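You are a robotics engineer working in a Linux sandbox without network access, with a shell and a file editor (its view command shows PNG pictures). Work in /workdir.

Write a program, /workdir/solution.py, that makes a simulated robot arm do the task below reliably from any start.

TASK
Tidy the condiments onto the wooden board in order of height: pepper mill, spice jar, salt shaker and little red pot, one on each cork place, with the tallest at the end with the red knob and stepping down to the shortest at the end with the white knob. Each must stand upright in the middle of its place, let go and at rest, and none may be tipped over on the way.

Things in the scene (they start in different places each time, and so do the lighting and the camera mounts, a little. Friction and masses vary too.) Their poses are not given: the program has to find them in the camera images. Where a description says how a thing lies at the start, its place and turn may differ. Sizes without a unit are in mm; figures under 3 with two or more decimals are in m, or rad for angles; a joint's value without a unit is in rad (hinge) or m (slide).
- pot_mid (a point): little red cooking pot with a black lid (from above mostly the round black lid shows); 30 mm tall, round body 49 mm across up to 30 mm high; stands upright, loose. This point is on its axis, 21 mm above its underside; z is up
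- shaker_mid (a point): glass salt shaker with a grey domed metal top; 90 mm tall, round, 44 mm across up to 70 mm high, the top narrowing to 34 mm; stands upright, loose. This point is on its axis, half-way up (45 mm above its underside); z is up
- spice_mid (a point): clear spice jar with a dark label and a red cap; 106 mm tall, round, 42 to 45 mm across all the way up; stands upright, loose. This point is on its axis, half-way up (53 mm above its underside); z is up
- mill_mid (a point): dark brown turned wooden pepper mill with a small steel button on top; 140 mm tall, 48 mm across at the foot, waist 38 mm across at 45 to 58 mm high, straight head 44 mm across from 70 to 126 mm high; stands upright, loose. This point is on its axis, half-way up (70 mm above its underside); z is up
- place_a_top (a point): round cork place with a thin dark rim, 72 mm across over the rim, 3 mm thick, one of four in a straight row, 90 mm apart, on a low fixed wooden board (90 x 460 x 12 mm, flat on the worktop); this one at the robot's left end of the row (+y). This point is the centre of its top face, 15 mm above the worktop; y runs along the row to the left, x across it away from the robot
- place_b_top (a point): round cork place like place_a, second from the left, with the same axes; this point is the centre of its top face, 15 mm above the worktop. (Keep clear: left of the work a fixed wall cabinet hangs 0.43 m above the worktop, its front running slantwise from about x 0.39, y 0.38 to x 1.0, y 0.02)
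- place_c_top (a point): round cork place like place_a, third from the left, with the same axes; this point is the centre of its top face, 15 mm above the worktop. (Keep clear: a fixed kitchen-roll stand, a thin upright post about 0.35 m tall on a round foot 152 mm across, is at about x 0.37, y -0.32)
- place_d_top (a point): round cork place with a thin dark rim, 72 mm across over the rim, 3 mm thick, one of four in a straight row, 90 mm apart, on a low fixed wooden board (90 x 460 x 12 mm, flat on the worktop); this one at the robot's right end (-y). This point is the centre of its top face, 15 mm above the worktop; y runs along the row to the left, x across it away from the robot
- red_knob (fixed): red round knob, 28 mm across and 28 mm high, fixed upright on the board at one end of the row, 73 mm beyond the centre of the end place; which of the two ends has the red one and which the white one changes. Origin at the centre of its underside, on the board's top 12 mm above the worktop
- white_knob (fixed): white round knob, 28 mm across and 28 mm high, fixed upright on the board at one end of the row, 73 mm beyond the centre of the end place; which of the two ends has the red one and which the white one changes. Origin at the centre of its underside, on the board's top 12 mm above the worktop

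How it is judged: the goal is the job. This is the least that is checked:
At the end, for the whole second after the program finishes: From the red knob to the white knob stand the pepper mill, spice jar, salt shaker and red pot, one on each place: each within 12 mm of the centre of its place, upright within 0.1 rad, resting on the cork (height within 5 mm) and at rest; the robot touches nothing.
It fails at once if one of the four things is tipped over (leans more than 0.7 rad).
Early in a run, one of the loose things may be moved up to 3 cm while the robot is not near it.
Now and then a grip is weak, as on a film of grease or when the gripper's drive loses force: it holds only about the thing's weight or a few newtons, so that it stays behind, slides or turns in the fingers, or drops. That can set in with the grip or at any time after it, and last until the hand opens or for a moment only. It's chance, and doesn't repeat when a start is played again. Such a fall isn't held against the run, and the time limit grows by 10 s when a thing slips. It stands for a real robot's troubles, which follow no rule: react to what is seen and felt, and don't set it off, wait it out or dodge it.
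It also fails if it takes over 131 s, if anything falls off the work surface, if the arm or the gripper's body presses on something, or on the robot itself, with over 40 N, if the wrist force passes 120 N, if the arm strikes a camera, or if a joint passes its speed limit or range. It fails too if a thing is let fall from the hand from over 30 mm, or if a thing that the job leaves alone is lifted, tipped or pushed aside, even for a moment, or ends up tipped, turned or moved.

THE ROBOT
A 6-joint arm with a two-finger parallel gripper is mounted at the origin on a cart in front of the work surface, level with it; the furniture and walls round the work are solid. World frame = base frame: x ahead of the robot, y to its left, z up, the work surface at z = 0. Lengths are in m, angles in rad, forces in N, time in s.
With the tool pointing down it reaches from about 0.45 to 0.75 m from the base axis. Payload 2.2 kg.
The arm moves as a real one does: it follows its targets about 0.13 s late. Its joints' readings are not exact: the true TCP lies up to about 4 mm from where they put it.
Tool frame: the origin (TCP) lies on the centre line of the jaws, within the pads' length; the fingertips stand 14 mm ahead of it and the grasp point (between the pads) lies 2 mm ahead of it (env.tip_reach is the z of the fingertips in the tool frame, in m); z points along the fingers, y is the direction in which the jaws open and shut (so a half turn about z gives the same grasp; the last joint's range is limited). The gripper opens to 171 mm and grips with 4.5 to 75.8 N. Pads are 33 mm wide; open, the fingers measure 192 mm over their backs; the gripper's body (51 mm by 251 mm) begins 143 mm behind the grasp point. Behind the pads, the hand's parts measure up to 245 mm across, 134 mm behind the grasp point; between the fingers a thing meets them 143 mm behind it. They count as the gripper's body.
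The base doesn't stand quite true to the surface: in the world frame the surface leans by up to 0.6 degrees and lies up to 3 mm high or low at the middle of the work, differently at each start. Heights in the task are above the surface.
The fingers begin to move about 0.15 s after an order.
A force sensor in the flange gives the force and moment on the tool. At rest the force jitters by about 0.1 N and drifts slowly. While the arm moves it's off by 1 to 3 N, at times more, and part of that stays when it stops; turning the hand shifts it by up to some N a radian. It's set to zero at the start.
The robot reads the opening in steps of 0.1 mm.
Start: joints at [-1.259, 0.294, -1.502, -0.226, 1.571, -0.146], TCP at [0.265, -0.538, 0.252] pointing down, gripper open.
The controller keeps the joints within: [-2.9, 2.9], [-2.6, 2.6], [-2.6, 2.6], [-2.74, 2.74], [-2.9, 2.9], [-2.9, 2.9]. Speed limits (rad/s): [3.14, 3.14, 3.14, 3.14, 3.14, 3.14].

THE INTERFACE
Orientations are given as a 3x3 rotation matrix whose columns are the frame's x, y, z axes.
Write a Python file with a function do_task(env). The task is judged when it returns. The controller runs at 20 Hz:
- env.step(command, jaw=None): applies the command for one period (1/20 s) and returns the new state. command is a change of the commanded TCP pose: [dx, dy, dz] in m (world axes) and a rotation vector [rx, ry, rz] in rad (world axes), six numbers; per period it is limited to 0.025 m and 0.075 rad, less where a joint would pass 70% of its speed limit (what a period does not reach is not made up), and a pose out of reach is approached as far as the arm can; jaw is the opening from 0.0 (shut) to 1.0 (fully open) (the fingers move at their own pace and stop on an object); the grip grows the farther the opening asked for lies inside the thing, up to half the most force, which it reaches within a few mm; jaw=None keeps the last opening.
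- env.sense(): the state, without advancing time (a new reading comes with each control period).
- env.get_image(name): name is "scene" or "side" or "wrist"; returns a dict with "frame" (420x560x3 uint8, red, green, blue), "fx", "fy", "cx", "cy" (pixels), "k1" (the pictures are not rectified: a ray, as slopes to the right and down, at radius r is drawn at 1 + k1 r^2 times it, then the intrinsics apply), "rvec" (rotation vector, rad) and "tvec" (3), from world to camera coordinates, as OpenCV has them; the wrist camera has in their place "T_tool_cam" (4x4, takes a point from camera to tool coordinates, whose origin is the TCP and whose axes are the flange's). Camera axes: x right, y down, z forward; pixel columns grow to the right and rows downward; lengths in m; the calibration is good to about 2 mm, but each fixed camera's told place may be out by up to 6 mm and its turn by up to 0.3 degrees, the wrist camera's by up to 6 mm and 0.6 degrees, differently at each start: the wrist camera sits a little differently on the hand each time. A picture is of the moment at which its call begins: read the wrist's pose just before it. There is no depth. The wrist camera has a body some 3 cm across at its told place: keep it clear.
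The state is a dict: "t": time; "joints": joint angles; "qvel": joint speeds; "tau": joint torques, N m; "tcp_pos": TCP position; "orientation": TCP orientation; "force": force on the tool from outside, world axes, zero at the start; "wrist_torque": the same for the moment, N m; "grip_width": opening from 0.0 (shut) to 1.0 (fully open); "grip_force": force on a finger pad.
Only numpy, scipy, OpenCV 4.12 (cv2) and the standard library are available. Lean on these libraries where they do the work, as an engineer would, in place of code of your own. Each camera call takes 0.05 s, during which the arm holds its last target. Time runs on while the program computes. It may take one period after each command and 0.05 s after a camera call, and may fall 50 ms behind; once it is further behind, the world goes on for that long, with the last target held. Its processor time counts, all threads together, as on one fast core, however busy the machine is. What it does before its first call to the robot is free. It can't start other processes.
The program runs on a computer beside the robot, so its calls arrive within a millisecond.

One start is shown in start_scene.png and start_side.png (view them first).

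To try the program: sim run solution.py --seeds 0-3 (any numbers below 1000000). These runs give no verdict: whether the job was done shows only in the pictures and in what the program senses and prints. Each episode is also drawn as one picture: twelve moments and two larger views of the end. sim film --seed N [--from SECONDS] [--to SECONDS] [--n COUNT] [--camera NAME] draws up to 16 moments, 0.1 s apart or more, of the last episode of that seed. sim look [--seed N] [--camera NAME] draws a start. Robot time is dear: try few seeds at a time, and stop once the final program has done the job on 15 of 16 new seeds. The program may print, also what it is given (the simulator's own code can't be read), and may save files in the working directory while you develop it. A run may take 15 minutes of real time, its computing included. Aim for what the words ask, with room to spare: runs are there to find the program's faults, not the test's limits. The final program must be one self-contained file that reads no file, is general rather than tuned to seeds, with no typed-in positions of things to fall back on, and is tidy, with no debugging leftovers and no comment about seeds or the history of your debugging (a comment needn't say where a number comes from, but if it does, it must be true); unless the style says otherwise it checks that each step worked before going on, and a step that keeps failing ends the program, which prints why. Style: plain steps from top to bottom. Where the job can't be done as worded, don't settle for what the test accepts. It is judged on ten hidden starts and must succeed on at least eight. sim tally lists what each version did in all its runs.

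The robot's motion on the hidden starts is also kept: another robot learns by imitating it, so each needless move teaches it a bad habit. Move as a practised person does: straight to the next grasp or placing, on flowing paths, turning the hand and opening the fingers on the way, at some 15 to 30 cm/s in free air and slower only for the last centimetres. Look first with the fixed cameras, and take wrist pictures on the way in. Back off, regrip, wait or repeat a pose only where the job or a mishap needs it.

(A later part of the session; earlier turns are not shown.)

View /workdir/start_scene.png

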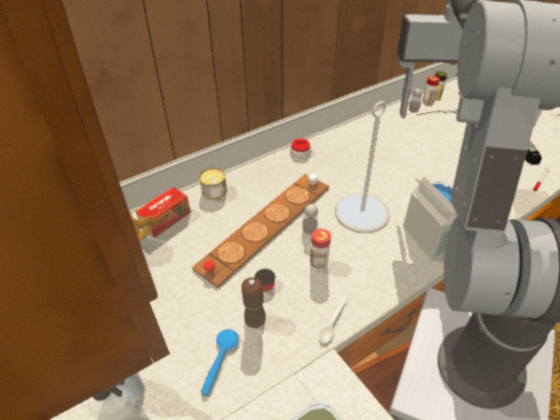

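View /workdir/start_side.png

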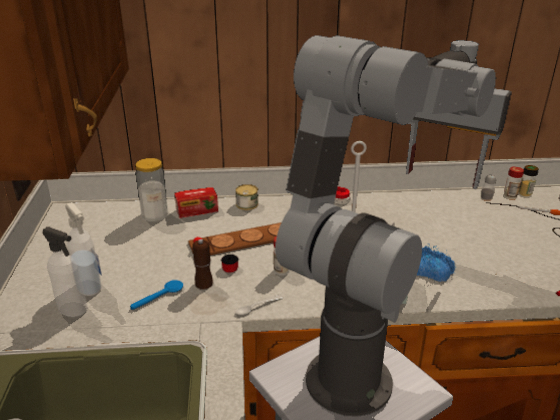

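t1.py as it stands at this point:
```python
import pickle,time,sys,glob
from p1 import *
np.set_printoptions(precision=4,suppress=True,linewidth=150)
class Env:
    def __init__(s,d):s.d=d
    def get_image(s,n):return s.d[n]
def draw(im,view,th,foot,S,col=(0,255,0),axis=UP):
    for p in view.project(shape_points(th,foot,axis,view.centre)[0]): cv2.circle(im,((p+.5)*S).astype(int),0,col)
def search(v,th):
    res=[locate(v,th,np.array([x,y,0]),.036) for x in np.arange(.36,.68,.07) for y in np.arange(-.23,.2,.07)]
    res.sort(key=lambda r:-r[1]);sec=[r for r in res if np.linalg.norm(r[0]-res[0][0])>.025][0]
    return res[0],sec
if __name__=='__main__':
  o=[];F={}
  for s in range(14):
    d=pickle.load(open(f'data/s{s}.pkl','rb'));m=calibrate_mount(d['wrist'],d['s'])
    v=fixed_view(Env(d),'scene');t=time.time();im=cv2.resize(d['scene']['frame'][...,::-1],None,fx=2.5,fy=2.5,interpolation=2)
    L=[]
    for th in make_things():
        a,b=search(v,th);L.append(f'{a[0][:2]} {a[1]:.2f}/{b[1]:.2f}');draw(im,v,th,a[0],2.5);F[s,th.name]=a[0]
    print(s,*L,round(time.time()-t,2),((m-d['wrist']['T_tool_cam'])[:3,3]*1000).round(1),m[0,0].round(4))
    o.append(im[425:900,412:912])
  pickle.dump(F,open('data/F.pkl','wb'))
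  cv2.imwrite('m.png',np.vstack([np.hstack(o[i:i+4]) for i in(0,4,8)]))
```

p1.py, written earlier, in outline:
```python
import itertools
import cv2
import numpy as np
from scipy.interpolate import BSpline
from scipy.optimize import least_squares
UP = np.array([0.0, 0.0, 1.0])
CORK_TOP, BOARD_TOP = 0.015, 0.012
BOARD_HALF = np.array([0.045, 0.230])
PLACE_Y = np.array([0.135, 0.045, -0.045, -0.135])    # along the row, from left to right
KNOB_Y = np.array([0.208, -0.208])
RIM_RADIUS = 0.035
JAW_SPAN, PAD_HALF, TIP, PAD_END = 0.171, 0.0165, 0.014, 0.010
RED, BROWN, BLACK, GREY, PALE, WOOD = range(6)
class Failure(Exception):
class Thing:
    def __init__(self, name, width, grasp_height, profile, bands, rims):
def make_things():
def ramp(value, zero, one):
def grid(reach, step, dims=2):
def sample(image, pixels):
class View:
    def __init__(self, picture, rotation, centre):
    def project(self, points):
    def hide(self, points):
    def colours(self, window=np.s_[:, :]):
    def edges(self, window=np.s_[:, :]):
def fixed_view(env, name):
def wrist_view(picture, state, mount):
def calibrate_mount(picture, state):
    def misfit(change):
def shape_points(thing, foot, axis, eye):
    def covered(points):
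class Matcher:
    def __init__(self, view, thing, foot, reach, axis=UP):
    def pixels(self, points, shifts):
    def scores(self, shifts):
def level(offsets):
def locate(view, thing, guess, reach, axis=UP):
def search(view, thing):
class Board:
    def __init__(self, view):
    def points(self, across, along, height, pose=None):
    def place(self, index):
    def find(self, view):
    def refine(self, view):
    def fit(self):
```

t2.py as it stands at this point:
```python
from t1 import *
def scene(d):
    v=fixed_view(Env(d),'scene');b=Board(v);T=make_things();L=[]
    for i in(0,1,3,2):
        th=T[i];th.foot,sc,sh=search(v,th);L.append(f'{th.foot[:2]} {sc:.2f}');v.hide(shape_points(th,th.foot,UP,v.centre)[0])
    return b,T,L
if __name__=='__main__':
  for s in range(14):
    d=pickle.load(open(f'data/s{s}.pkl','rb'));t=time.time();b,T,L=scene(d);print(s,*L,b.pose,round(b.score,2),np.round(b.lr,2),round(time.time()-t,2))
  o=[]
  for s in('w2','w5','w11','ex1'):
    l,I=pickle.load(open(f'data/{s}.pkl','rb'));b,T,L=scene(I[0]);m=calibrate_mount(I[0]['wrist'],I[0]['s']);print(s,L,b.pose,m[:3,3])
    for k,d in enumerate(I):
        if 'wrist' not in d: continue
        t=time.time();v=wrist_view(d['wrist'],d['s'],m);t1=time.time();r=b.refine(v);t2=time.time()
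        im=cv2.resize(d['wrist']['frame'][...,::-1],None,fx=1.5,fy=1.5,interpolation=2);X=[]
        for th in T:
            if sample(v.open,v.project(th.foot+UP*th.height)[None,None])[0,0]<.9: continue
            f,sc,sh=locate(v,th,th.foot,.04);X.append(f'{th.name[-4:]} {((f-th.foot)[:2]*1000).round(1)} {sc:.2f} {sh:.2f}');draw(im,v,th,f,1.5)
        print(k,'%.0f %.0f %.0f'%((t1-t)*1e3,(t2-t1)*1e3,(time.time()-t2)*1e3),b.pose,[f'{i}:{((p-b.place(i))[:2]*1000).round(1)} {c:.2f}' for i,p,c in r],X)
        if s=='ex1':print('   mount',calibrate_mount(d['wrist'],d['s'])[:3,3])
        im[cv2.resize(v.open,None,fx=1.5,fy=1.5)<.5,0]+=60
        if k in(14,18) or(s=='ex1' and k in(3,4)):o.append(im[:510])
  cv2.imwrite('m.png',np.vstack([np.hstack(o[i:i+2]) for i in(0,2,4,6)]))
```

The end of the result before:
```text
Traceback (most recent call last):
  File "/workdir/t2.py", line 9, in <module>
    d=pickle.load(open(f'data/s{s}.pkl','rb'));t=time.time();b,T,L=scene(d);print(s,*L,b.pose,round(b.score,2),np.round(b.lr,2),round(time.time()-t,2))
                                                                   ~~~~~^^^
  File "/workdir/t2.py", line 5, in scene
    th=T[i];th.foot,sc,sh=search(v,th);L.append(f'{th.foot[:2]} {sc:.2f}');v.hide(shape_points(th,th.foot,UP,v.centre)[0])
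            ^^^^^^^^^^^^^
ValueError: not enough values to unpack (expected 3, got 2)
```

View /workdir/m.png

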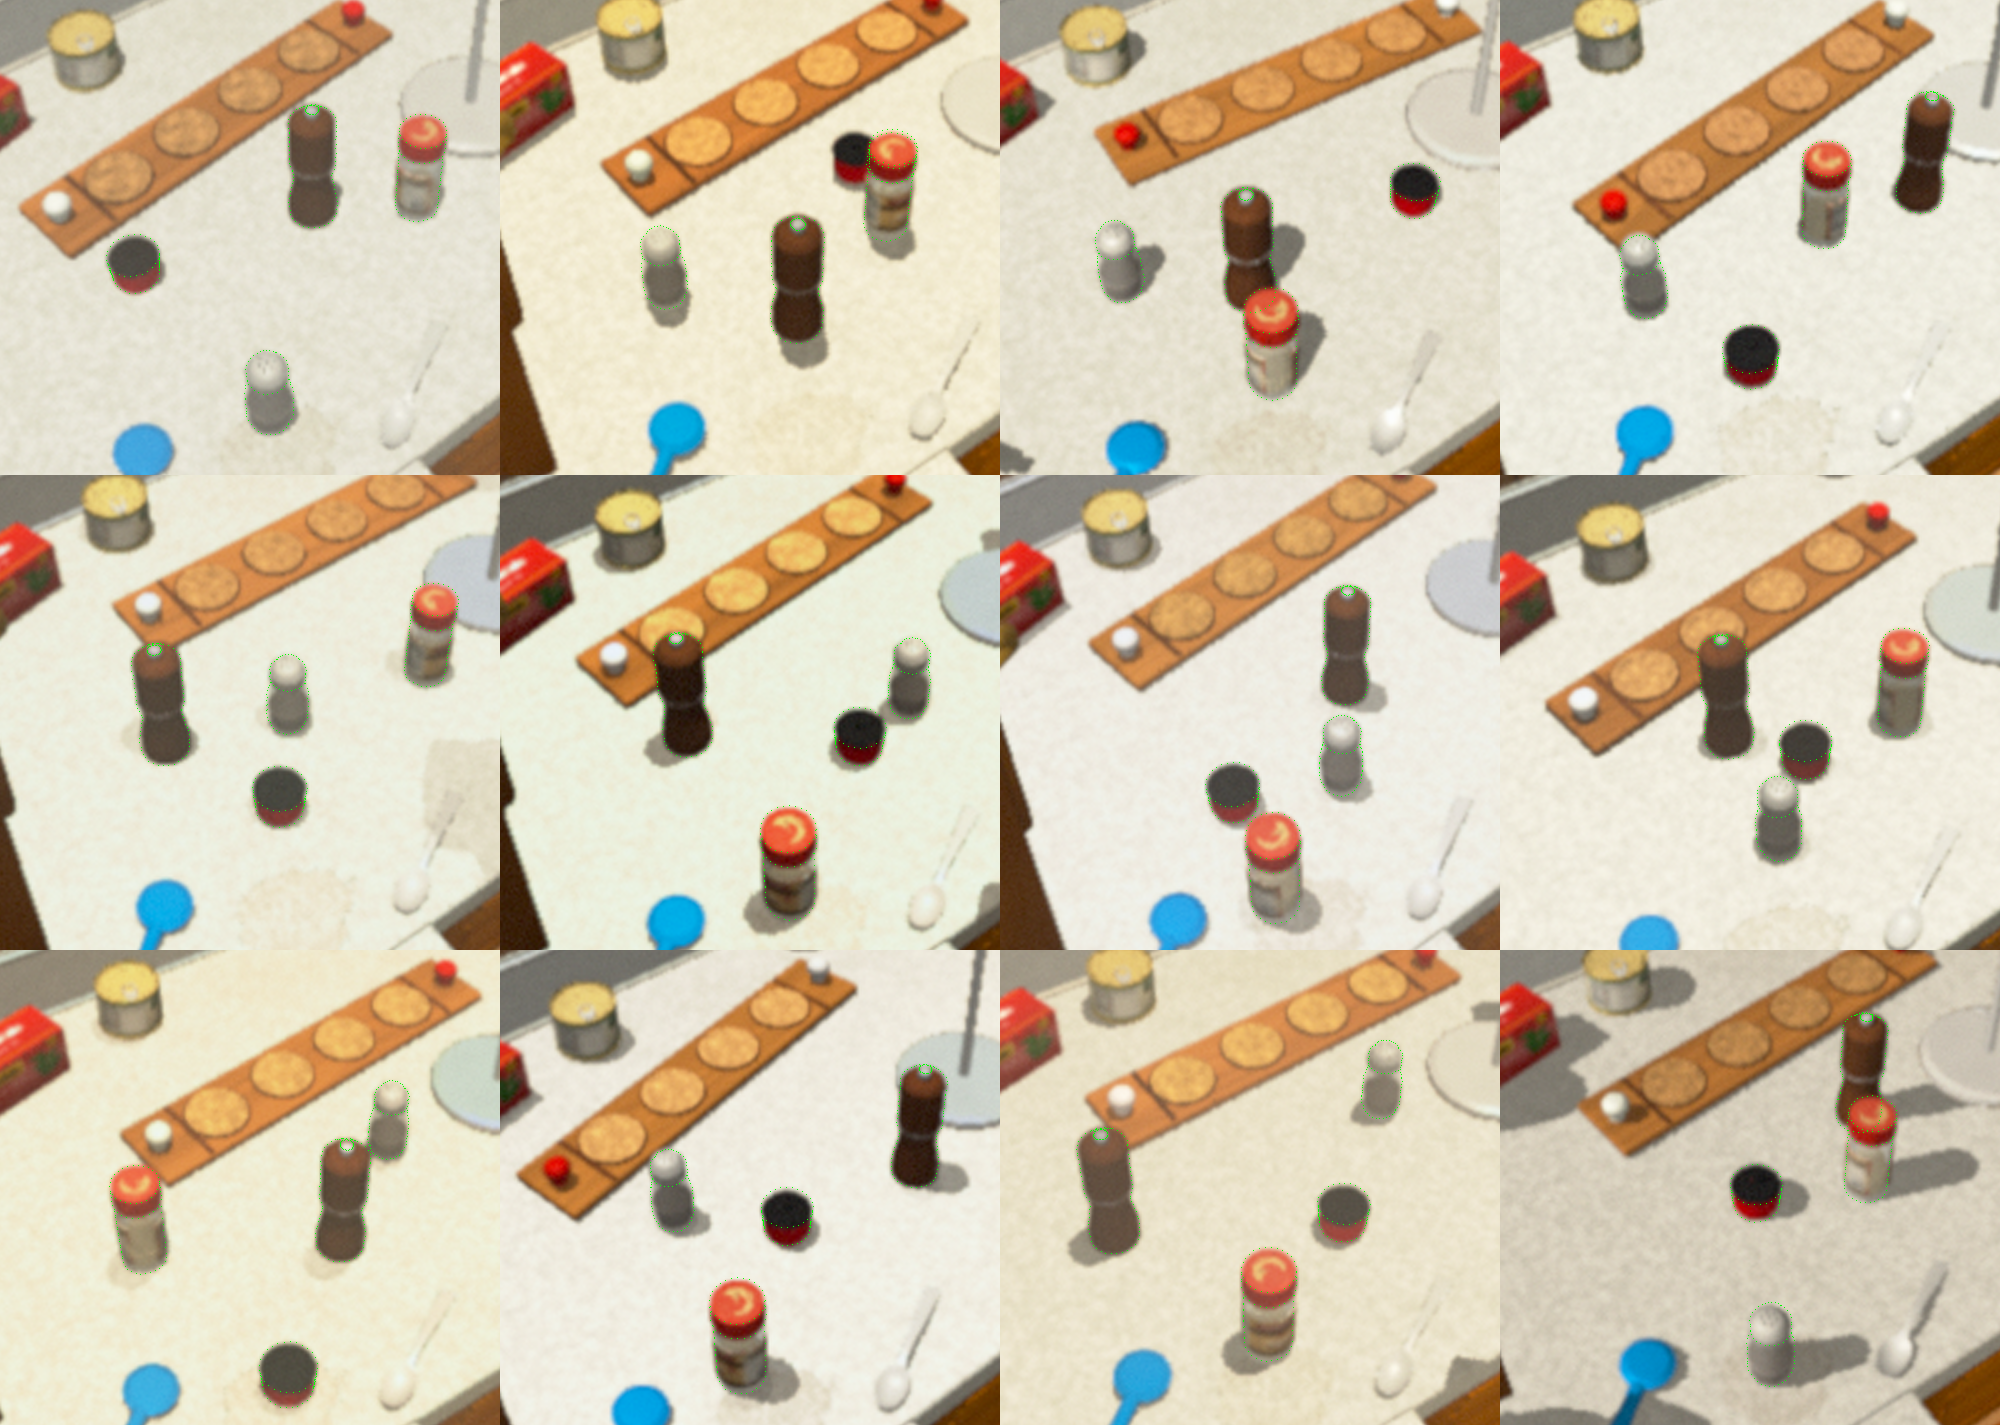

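```bash
cd /workdir; sed -i 's/^from t1 import \*/from t1 import *\nfrom p1 import search/' t2.py; OMP_NUM_THREADS=1 python3 t2.py
```

View /workdir/m.png

```text
0 [ 0.471 -0.133] 0.57 [ 0.3775 -0.176 ] 0.70 [0.5975 0.002 ] 0.48 [0.421  0.0935] 0.64 [ 0.6089 -0.2101  0.     -0.42  ] 0.87 [0.   0.98] 0.61
1 [0.4675 0.027 ] 0.79 [ 0.4375 -0.1125] 0.65 [ 0.4905 -0.1645] 0.51 [0.589 0.051] 0.59 [ 0.5914 -0.2395  0.     -0.42  ] 0.89 [0. 1.] 0.67
2 [ 0.49 -0.01] 0.63 [0.432 0.065] 0.65 [ 0.391 -0.174] 0.57 [0.6005 0.035 ] 0.56 [ 0.5654 -0.2795  0.     -0.6   ] 0.89 [0.96 0.  ] 0.55
3 [ 0.398  -0.1805] 0.68 [ 0.4655 -0.097 ] 0.79 [0.4615 0.0675] 0.71 [0.5785 0.0515] 0.67 [ 0.5817 -0.209   0.     -0.34  ] 0.9 [1. 0.] 0.58
4 [0.5925 0.0135] 0.57 [ 0.398 -0.183] 0.72 [0.4635 0.03  ] 0.57 [ 0.4995 -0.065 ] 0.60 [ 0.5842 -0.3003  0.     -0.48  ] 0.9 [0.   0.99] 0.56
5 [ 0.602 -0.013] 0.60 [0.438 0.103] 0.86 [ 0.447 -0.071] 0.61 [ 0.4245 -0.1405] 0.64 [ 0.6291 -0.243   0.     -0.38  ] 0.84 [0.   0.96] 0.57
6 [ 0.48  -0.134] 0.58 [0.4465 0.116 ] 0.75 [0.524 0.037] 0.58 [ 0.4415 -0.0245] 0.64 [ 0.6178 -0.2698  0.     -0.4   ] 0.91 [0.   0.99] 0.68
7 [ 0.546  -0.0525] 0.58 [ 0.406 -0.144] 0.74 [ 0.469 -0.061] 0.57 [0.45  0.035] 0.68 [ 0.6068 -0.2018  0.     -0.38  ] 0.85 [0.   0.98] 0.88
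8 [ 0.4415 -0.055 ] 0.59 [0.599  0.0465] 0.74 [0.415  0.1045] 0.52 [ 0.4515 -0.188 ] 0.58 [ 0.5724 -0.2593  0.     -0.4   ] 0.9 [0.   0.99] 0.79
9 [ 0.38  -0.175] 0.67 [0.445 0.103] 0.82 [ 0.4705 -0.0605] 0.61 [ 0.5755 -0.0275] 0.64 [ 0.634  -0.2115  0.     -0.28  ] 0.89 [0.99 0.  ] 0.58
10 [0.6155 0.0525] 0.59 [0.4355 0.0855] 0.72 [ 0.4325 -0.06  ] 0.43 [ 0.462 -0.216] 0.50 [ 0.5954 -0.258   0.     -0.46  ] 0.87 [0.   0.95] 0.55
11 [ 0.4605 -0.181 ] 0.49 [ 0.4165 -0.098 ] 0.39 [ 0.5015 -0.029 ] 0.64 [0.409 0.122] 0.51 [ 0.5961 -0.2449  0.     -0.38  ] 0.9 [0.   0.99] 0.56
12 [0.4115 0.1215] 0.86 [ 0.4425 -0.224 ] 0.63 [0.541 0.033] 0.68 [ 0.494  -0.1085] 0.64 [ 0.5789 -0.1868  0.     -0.34  ] 0.87 [1. 0.] 0.67
13 [ 0.546  -0.0185] 0.70 [0.415  0.1025] 0.81 [ 0.408 -0.143] 0.61 [0.421 0.   ] 0.65 [ 0.5908 -0.1867  0.     -0.32  ] 0.86 [0.   0.98] 0.55
w2 ['[ 0.49 -0.01] 0.64', '[0.432 0.065] 0.65', '[ 0.391  -0.1745] 0.56', '[0.6005 0.035 ] 0.55'] [ 0.5654 -0.2795  0.     -0.6   ] [ 0.0677 -0.006  -0.2257]
0 13 16 12 [ 0.5723 -0.2931 -0.0026 -0.5985] ['2:[-1.9 -0.5] 0.14', '3:[-0.4 -1.8] 0.15'] []
1 20 14 6 [ 0.57   -0.2934 -0.0002 -0.5826] ['2:[1.  1.5] 0.14', '3:[1.3 0.8] 0.15'] []
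2 9 8 6 [ 0.5701 -0.2932 -0.0004 -0.5806] ['2:[-0.1 -0.1] 0.14', '3:[ 0.3 -0.2] 0.15'] []
3 10 10 6 [ 0.5703 -0.2929 -0.0008 -0.5786] ['1:[-0.1  0. ] 0.14', '2:[ 0.  -0.3] 0.15', '3:[ 0.4 -0.4] 0.15'] []
4 9 9 6 [ 0.5704 -0.2929 -0.001  -0.5791] ['1:[ 0.  -0.1] 0.14', '2:[ 0.2 -0.4] 0.15'] []
5 10 8 6 [ 0.5704 -0.2929 -0.0009 -0.5792] ['0:[0.1 0.6] 0.13', '1:[ 0.1 -0.3] 0.14'] []
6 9 10 6 [ 0.5705 -0.293  -0.0011 -0.578 ] ['0:[ 0. -0.] 0.14', '1:[ 0.1 -0.8] 0.15', '3:[ 0.8 -1.1] 0.15'] []
7 10 10 6 [ 0.5706 -0.2931 -0.001  -0.5771] ['0:[ 0.1 -0.2] 0.14', '2:[ 0.4 -0.8] 0.15', '3:[ 0.8 -0.8] 0.14'] []
9 9 11 6 [ 0.5706 -0.2934 -0.0007 -0.5773] ['0:[ 0.2 -0.5] 0.15', '1:[ 0.3 -0.8] 0.15', '2:[ 0.6 -0.7] 0.15', '3:[ 0.9 -0.8] 0.15'] []
10 8 11 26 [ 0.5709 -0.2936 -0.0006 -0.5767] ['0:[ 0.6 -0.4] 0.15', '1:[ 0.7 -0.6] 0.15', '2:[ 0.8 -0.2] 0.15', '3:[ 1.2 -0.1] 0.14'] ['aker [ 7. 29.] 0.69 1.00']
11 10 13 26 [ 0.5713 -0.2938 -0.0006 -0.5758] ['0:[ 0.8 -0.5] 0.15', '1:[ 0.8 -0.5] 0.15', '2:[1.1 0. ] 0.14', '3:[1.3 0.2] 0.14'] ['aker [ 7.5 27.5] 0.69 1.00']
12 10 11 25 [ 0.5715 -0.2939 -0.0005 -0.5759] ['0:[ 0.8 -0.7] 0.15', '1:[ 0.9 -0.4] 0.14', '2:[1.2 0.1] 0.14'] ['aker [ 8.  26.5] 0.75 1.00']
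13 11 10 26 [ 0.5717 -0.294  -0.0005 -0.577 ] ['0:[ 0.7 -0.7] 0.15', '1:[ 0.8 -0.3] 0.14'] ['aker [ 7.5 26. ] 0.78 1.00']
14 10 8 25 [ 0.5717 -0.2941 -0.0004 -0.5774] ['0:[ 0.2 -0.6] 0.15'] ['aker [ 8.5 24.5] 0.80 1.00']
15 15 9 25 [ 0.5717 -0.2941 -0.0004 -0.578 ] ['0:[-0.  -0.3] 0.15'] ['aker [ 9. 24.] 0.77 1.00']
16 11 8 86 [ 0.5718 -0.2941 -0.0003 -0.5782] ['0:[ 0.1 -0.5] 0.12'] ['mill [ 2. -8.] 0.95 1.00', ' jar [-0.5 -7. ] 0.77 1.00', 'aker [10.  23.5] 0.76 1.00', ' pot [  2. -13.] 0.92 0.84']
17 10 9 85 [ 0.5718 -0.2941 -0.0002 -0.5781] ['0:[ 0.4 -1. ] 0.12'] ['mill [ 2. -8.] 0.99 1.00', ' jar [-0.5 -8.5] 0.82 0.98', 'aker [10.5 24. ] 0.75 1.00', ' pot [  2. -13.] 0.95 1.00']
18 8 8 64 [ 0.5719 -0.2941 -0.0002 -0.5786] ['1:[ 0.4 -1.1] 0.15'] ['mill [ 2.  -8.5] 0.98 1.00', ' jar [ 0. -8.] 0.81 1.00', 'aker [11. 25.] 0.59 0.86']
19 10 10 48 [ 0.572  -0.2942  0.     -0.5774] ['1:[ 0.  -1.2] 0.15', '2:[ 0.4 -0.8] 0.15'] ['mill [ 2.  -8.5] 0.97 1.00', ' jar [-1.  -7.5] 0.85 1.00']
w5 ['[ 0.602 -0.013] 0.60', '[0.438 0.103] 0.86', '[ 0.447 -0.071] 0.62', '[ 0.4255 -0.143 ] 0.63'] [ 0.6291 -0.243   0.     -0.38  ] [ 0.0588 -0.0061 -0.2265]
0 9 7 4 [ 0.6264 -0.2409 -0.0001 -0.3817] ['3:[-0.1 -0. ] 0.14'] []
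1 8 6 4 [ 0.6265 -0.2409 -0.0001 -0.3817] ['3:[0.1 0. ] 0.14'] []
2 7 6 4 [ 0.6265 -0.241  -0.0001 -0.3817] ['3:[-0.  -0.1] 0.14'] []
3 8 9 3 [ 0.6253 -0.2409  0.0005 -0.376 ] ['2:[0.1 0.8] 0.14', '3:[ 0.2 -0. ] 0.15'] []
4 9 5 4 [ 0.6251 -0.2411  0.0008 -0.3746] ['2:[-0.1  0.2] 0.15', '3:[ 0.2 -0.4] 0.15'] []
5 9 6 4 [ 0.625  -0.2412  0.0008 -0.3736] ['2:[-0.1 -0.2] 0.15', '3:[ 0.3 -0.6] 0.15'] []
6 8 6 4 [ 0.6248 -0.2412  0.0006 -0.3707] ['1:[-0.3 -0.1] 0.15', '2:[-0.  -0.4] 0.15', '3:[ 0.7 -0.6] 0.15'] []
7 7 7 3 [ 0.6248 -0.2411  0.0005 -0.3692] ['0:[-0.1  0.3] 0.14', '1:[-0.  -0.3] 0.15', '2:[ 0.1 -0.4] 0.15', '3:[ 0.7 -0.2] 0.15'] []
9 8 7 4 [ 0.6249 -0.2411  0.0003 -0.3688] ['0:[-0.  -0.1] 0.15', '1:[-0.1 -0.5] 0.15', '2:[ 0.3 -0.2] 0.15', '3:[0.7 0. ] 0.15'] []
10 8 7 21 [ 0.625  -0.2411  0.0001 -0.3687] ['0:[-0.  -0.3] 0.15', '1:[ 0.1 -0.6] 0.15', '2:[ 0.4 -0.1] 0.15', '3:[0.8 0.4] 0.15'] ['mill [-7.5  4. ] 0.74 0.90']
11 9 7 20 [ 0.6251 -0.2411 -0.0003 -0.3682] ['0:[ 0.  -0.6] 0.15', '1:[ 0.1 -0.5] 0.15', '2:[0.4 0.1] 0.15', '3:[0.7 1. ] 0.15'] ['mill [-7.5  3.5] 0.64 1.00']
12 10 7 21 [ 0.6253 -0.2412 -0.0007 -0.3678] ['0:[ 0.  -0.8] 0.15', '1:[ 0.1 -0.5] 0.15', '2:[0.5 0.5] 0.15', '3:[0.8 1.1] 0.15'] ['mill [-7.5  3. ] 0.56 0.78']
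13 8 6 19 [ 0.6254 -0.2413 -0.0008 -0.3678] ['0:[ 0.  -0.9] 0.15', '1:[ 0.2 -0.4] 0.15', '2:[0.6 0.6] 0.15'] ['mill [-7.  3.] 0.58 1.00']
14 7 6 20 [ 0.6254 -0.2414 -0.001  -0.3682] ['0:[ 0.  -0.7] 0.15', '1:[0.1 0.1] 0.15'] ['mill [-7.  3.] 0.66 1.00']
15 9 5 21 [ 0.6254 -0.2414 -0.0011 -0.3684] ['0:[ 0.  -0.1] 0.15'] ['mill [-6.5  3. ] 0.82 1.00']
16 7 3 62 [ 0.6254 -0.2414 -0.0011 -0.3684] [] ['mill [-7.   3.5] 0.78 1.00', ' jar [10.  -8.5] 0.86 0.97', 'aker [-6.5  6. ] 0.50 0.67', ' pot [-6.5  4. ] 0.71 0.64']
17 9 2 49 [ 0.6254 -0.2414 -0.0011 -0.3684] [] ['mill [-7.  3.] 0.78 0.92', 'aker [-7.5  5.5] 0.73 1.00', ' pot [-6.  4.] 0.68 0.64']
18 8 5 31 [ 0.6254 -0.2415 -0.0012 -0.3684] ['2:[-0.1  0.6] 0.15'] [' jar [10.5 -7.5] 0.79 1.00', ' pot [-7.   5.5] 0.43 1.00']
19 8 5 40 [ 0.6254 -0.2415 -0.0013 -0.3683] ['2:[-0.1 -0.2] 0.15'] [' jar [ 9.5 -7.5] 0.76 1.00', 'aker [-8.5  4.5] 0.76 1.00', ' pot [-7.5  3.5] 0.42 1.00']
w11 ['[ 0.4605 -0.181 ] 0.48', '[ 0.4165 -0.098 ] 0.39', '[ 0.5015 -0.029 ] 0.65', '[0.409  0.1225] 0.51'] [ 0.5961 -0.2449  0.     -0.38  ] [ 0.068  -0.0075 -0.2268]
0 9 9 4 [ 0.5983 -0.2454  0.0002 -0.3788] ['3:[0.1 0.1] 0.13'] []
1 10 5 4 [ 0.5988 -0.2453  0.0001 -0.3786] ['3:[0.5 0.1] 0.13'] []
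2 8 8 4 [ 0.5995 -0.2449 -0.0006 -0.3786] ['2:[-0.5 -0.8] 0.12', '3:[0.2 0. ] 0.13'] []
3 7 6 3 [ 0.6004 -0.2441 -0.0021 -0.3775] ['2:[-0.4 -0.9] 0.13', '3:[ 0.5 -0.5] 0.13'] []
4 9 7 4 [ 0.6012 -0.2434 -0.0035 -0.3762] ['2:[-0.1 -1. ] 0.13', '3:[ 0.3 -0.8] 0.13'] []
5 8 6 4 [ 0.6013 -0.2433 -0.0039 -0.3751] ['1:[-0.3 -0.8] 0.13', '2:[ 0.  -0.6] 0.13', '3:[ 0.5 -0.8] 0.13'] []
6 8 6 4 [ 0.6011 -0.2436 -0.0037 -0.374 ] ['0:[-0.3 -0.6] 0.13', '1:[-0.3 -0.7] 0.13', '3:[ 0.2 -0.9] 0.13'] []
7 7 7 4 [ 0.601  -0.2442 -0.0032 -0.3742] ['0:[-0.2 -0.3] 0.13', '1:[-0.1 -0.5] 0.13', '2:[ 0.2 -0.4] 0.13', '3:[ 0.2 -0.7] 0.13'] []
9 8 8 3 [ 0.601  -0.2447 -0.0025 -0.3748] ['0:[-0. -1.] 0.14', '1:[ 0.1 -1. ] 0.15', '2:[ 0.4 -0.7] 0.15', '3:[ 0.6 -1.2] 0.15'] []
10 8 7 3 [ 0.6013 -0.245  -0.0022 -0.3744] ['0:[ 0.8 -0.2] 0.13', '1:[ 0.9 -0.3] 0.13', '2:[1.4 0. ] 0.13', '3:[ 1.4 -0.7] 0.13'] []
11 7 8 3 [ 0.6017 -0.2452 -0.0021 -0.3739] ['0:[ 1.6 -0. ] 0.13', '1:[ 1.7 -0.2] 0.13', '2:[ 2.1 -0. ] 0.13', '3:[ 2.1 -0.8] 0.12'] []
12 8 7 16 [ 0.6022 -0.2455 -0.0018 -0.3738] ['0:[ 1.6 -0.1] 0.13', '1:[ 1.8 -0.3] 0.13', '2:[ 2.3 -0.4] 0.13', '3:[ 2.2 -1.4] 0.12'] [' pot [4. 1.] 0.65 0.57']
13 7 7 16 [ 0.6028 -0.2455 -0.0015 -0.3754] ['0:[ 1.1 -0.1] 0.14', '1:[ 1.3 -0.4] 0.14', '2:[ 1.5 -0.8] 0.13'] [' pot [4. 1.] 0.86 0.95']
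14 8 6 4 [ 0.6031 -0.2455 -0.0013 -0.3758] ['0:[ 0.4 -0.2] 0.14', '1:[ 0.5 -0.5] 0.14'] []
15 8 5 17 [ 0.6031 -0.2455 -0.0011 -0.376 ] ['0:[-0.  -0.5] 0.15'] [' pot [2.5 1.5] 0.71 0.65']
16 7 5 43 [ 0.6032 -0.2455 -0.0011 -0.3757] ['0:[ 0.1 -1.2] 0.15'] [' jar [3.  0.5] 0.74 0.86', 'aker [-1.  3.] 0.41 0.54', ' pot [3. 1.] 0.83 1.00']
17 8 5 47 [ 0.6034 -0.2456 -0.0009 -0.3743] ['1:[ 1.1 -2.7] 0.14'] ['mill [ 11.  -25.5] 0.28 0.48', ' jar [ 3.5 -2. ] 0.63 0.66', ' pot [ 4.  -1.5] 0.50 1.00']
18 7 6 42 [ 0.6036 -0.2453  0.0001 -0.3737] ['1:[ 0.7 -3.4] 0.14', '2:[ 0.7 -2.6] 0.14'] ['mill [ 11.5 -23. ] 0.82 1.00', 'aker [ 0.  -0.5] 0.55 1.00', ' pot [ 3.  -2.5] 0.96 1.00']
19 8 5 55 [ 0.6038 -0.2455  0.0001 -0.3718] ['1:[-0.3 -2.8] 0.15', '2:[-0.1 -2.4] 0.15'] ['mill [ 11. -22.] 0.88 1.00', ' jar [ 3. -2.] 0.75 1.00', 'aker [0. 0.] 0.63 1.00', ' pot [ 3. -1.] 0.41 1.00']
ex1 ['[ 0.471 -0.133] 0.57', '[ 0.3775 -0.176 ] 0.70', '[0.5975 0.0015] 0.48', '[0.4205 0.094 ] 0.64'] [ 0.6089 -0.2101  0.     -0.42  ] [ 0.0669 -0.0047 -0.2231]
0 8 9 4 [ 0.6219 -0.2037  0.0019 -0.4184] ['3:[1.4 0. ] 0.11'] []
   mount [ 0.0669 -0.0047 -0.2231]
1 7 12 17 [ 0.6172 -0.2044  0.0041 -0.3993] ['0:[0.3 1.3] 0.14', '1:[-0.   0.3] 0.15', '2:[-0.4  0.2] 0.14', '3:[-0.8  0.1] 0.14'] ['mill [ 4. 11.] 0.96 0.91']
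   mount [ 0.067  -0.0047 -0.2231]
2 8 7 39 [ 0.6161 -0.2044  0.0026 -0.4021] ['0:[-1.3 -1.7] 0.15', '1:[-1.2 -0.6] 0.15', '2:[-1.   1.1] 0.15', '3:[-0.8  3. ] 0.14'] ['mill [4.  7.5] 0.63 1.00', ' jar [13. 18.] 0.54 0.60', ' pot [ 0.5 11. ] 1.04 1.00']
   mount [ 0.069  -0.0026 -0.2224]
3 7 2 44 [ 0.6161 -0.2044  0.0026 -0.4021] [] ['mill [4.5 7. ] 0.66 1.00', ' jar [13.  18.5] 0.42 0.47', ' pot [ 1.5 11.5] 0.87 1.00']
   mount [ 0.0666 -0.0048 -0.2224]
4 8 6 3 [ 0.6164 -0.205   0.0019 -0.401 ] ['0:[-0.1 -2.1] 0.15', '2:[ 0.6 -1.1] 0.15', '3:[1.1 0.4] 0.14'] []
   mount [ 0.0662 -0.0053 -0.2216]
5 7 5 4 [ 0.6165 -0.2058  0.0018 -0.4008] ['1:[-0.  -2.6] 0.15', '2:[ 0.5 -1.2] 0.15'] []
   mount [ 0.0569 -0.0002 -0.2264]
6 9 7 16 [ 0.6165 -0.2061  0.0019 -0.4008] ['0:[0.7 1.8] 0.13', '1:[ 0.  -0.1] 0.15', '2:[-0.1 -1.1] 0.15', '3:[-0.3 -1.6] 0.15'] [' pot [-2. 18.] 0.14 0.22']
   mount [ 0.0667 -0.0051 -0.2227]
```

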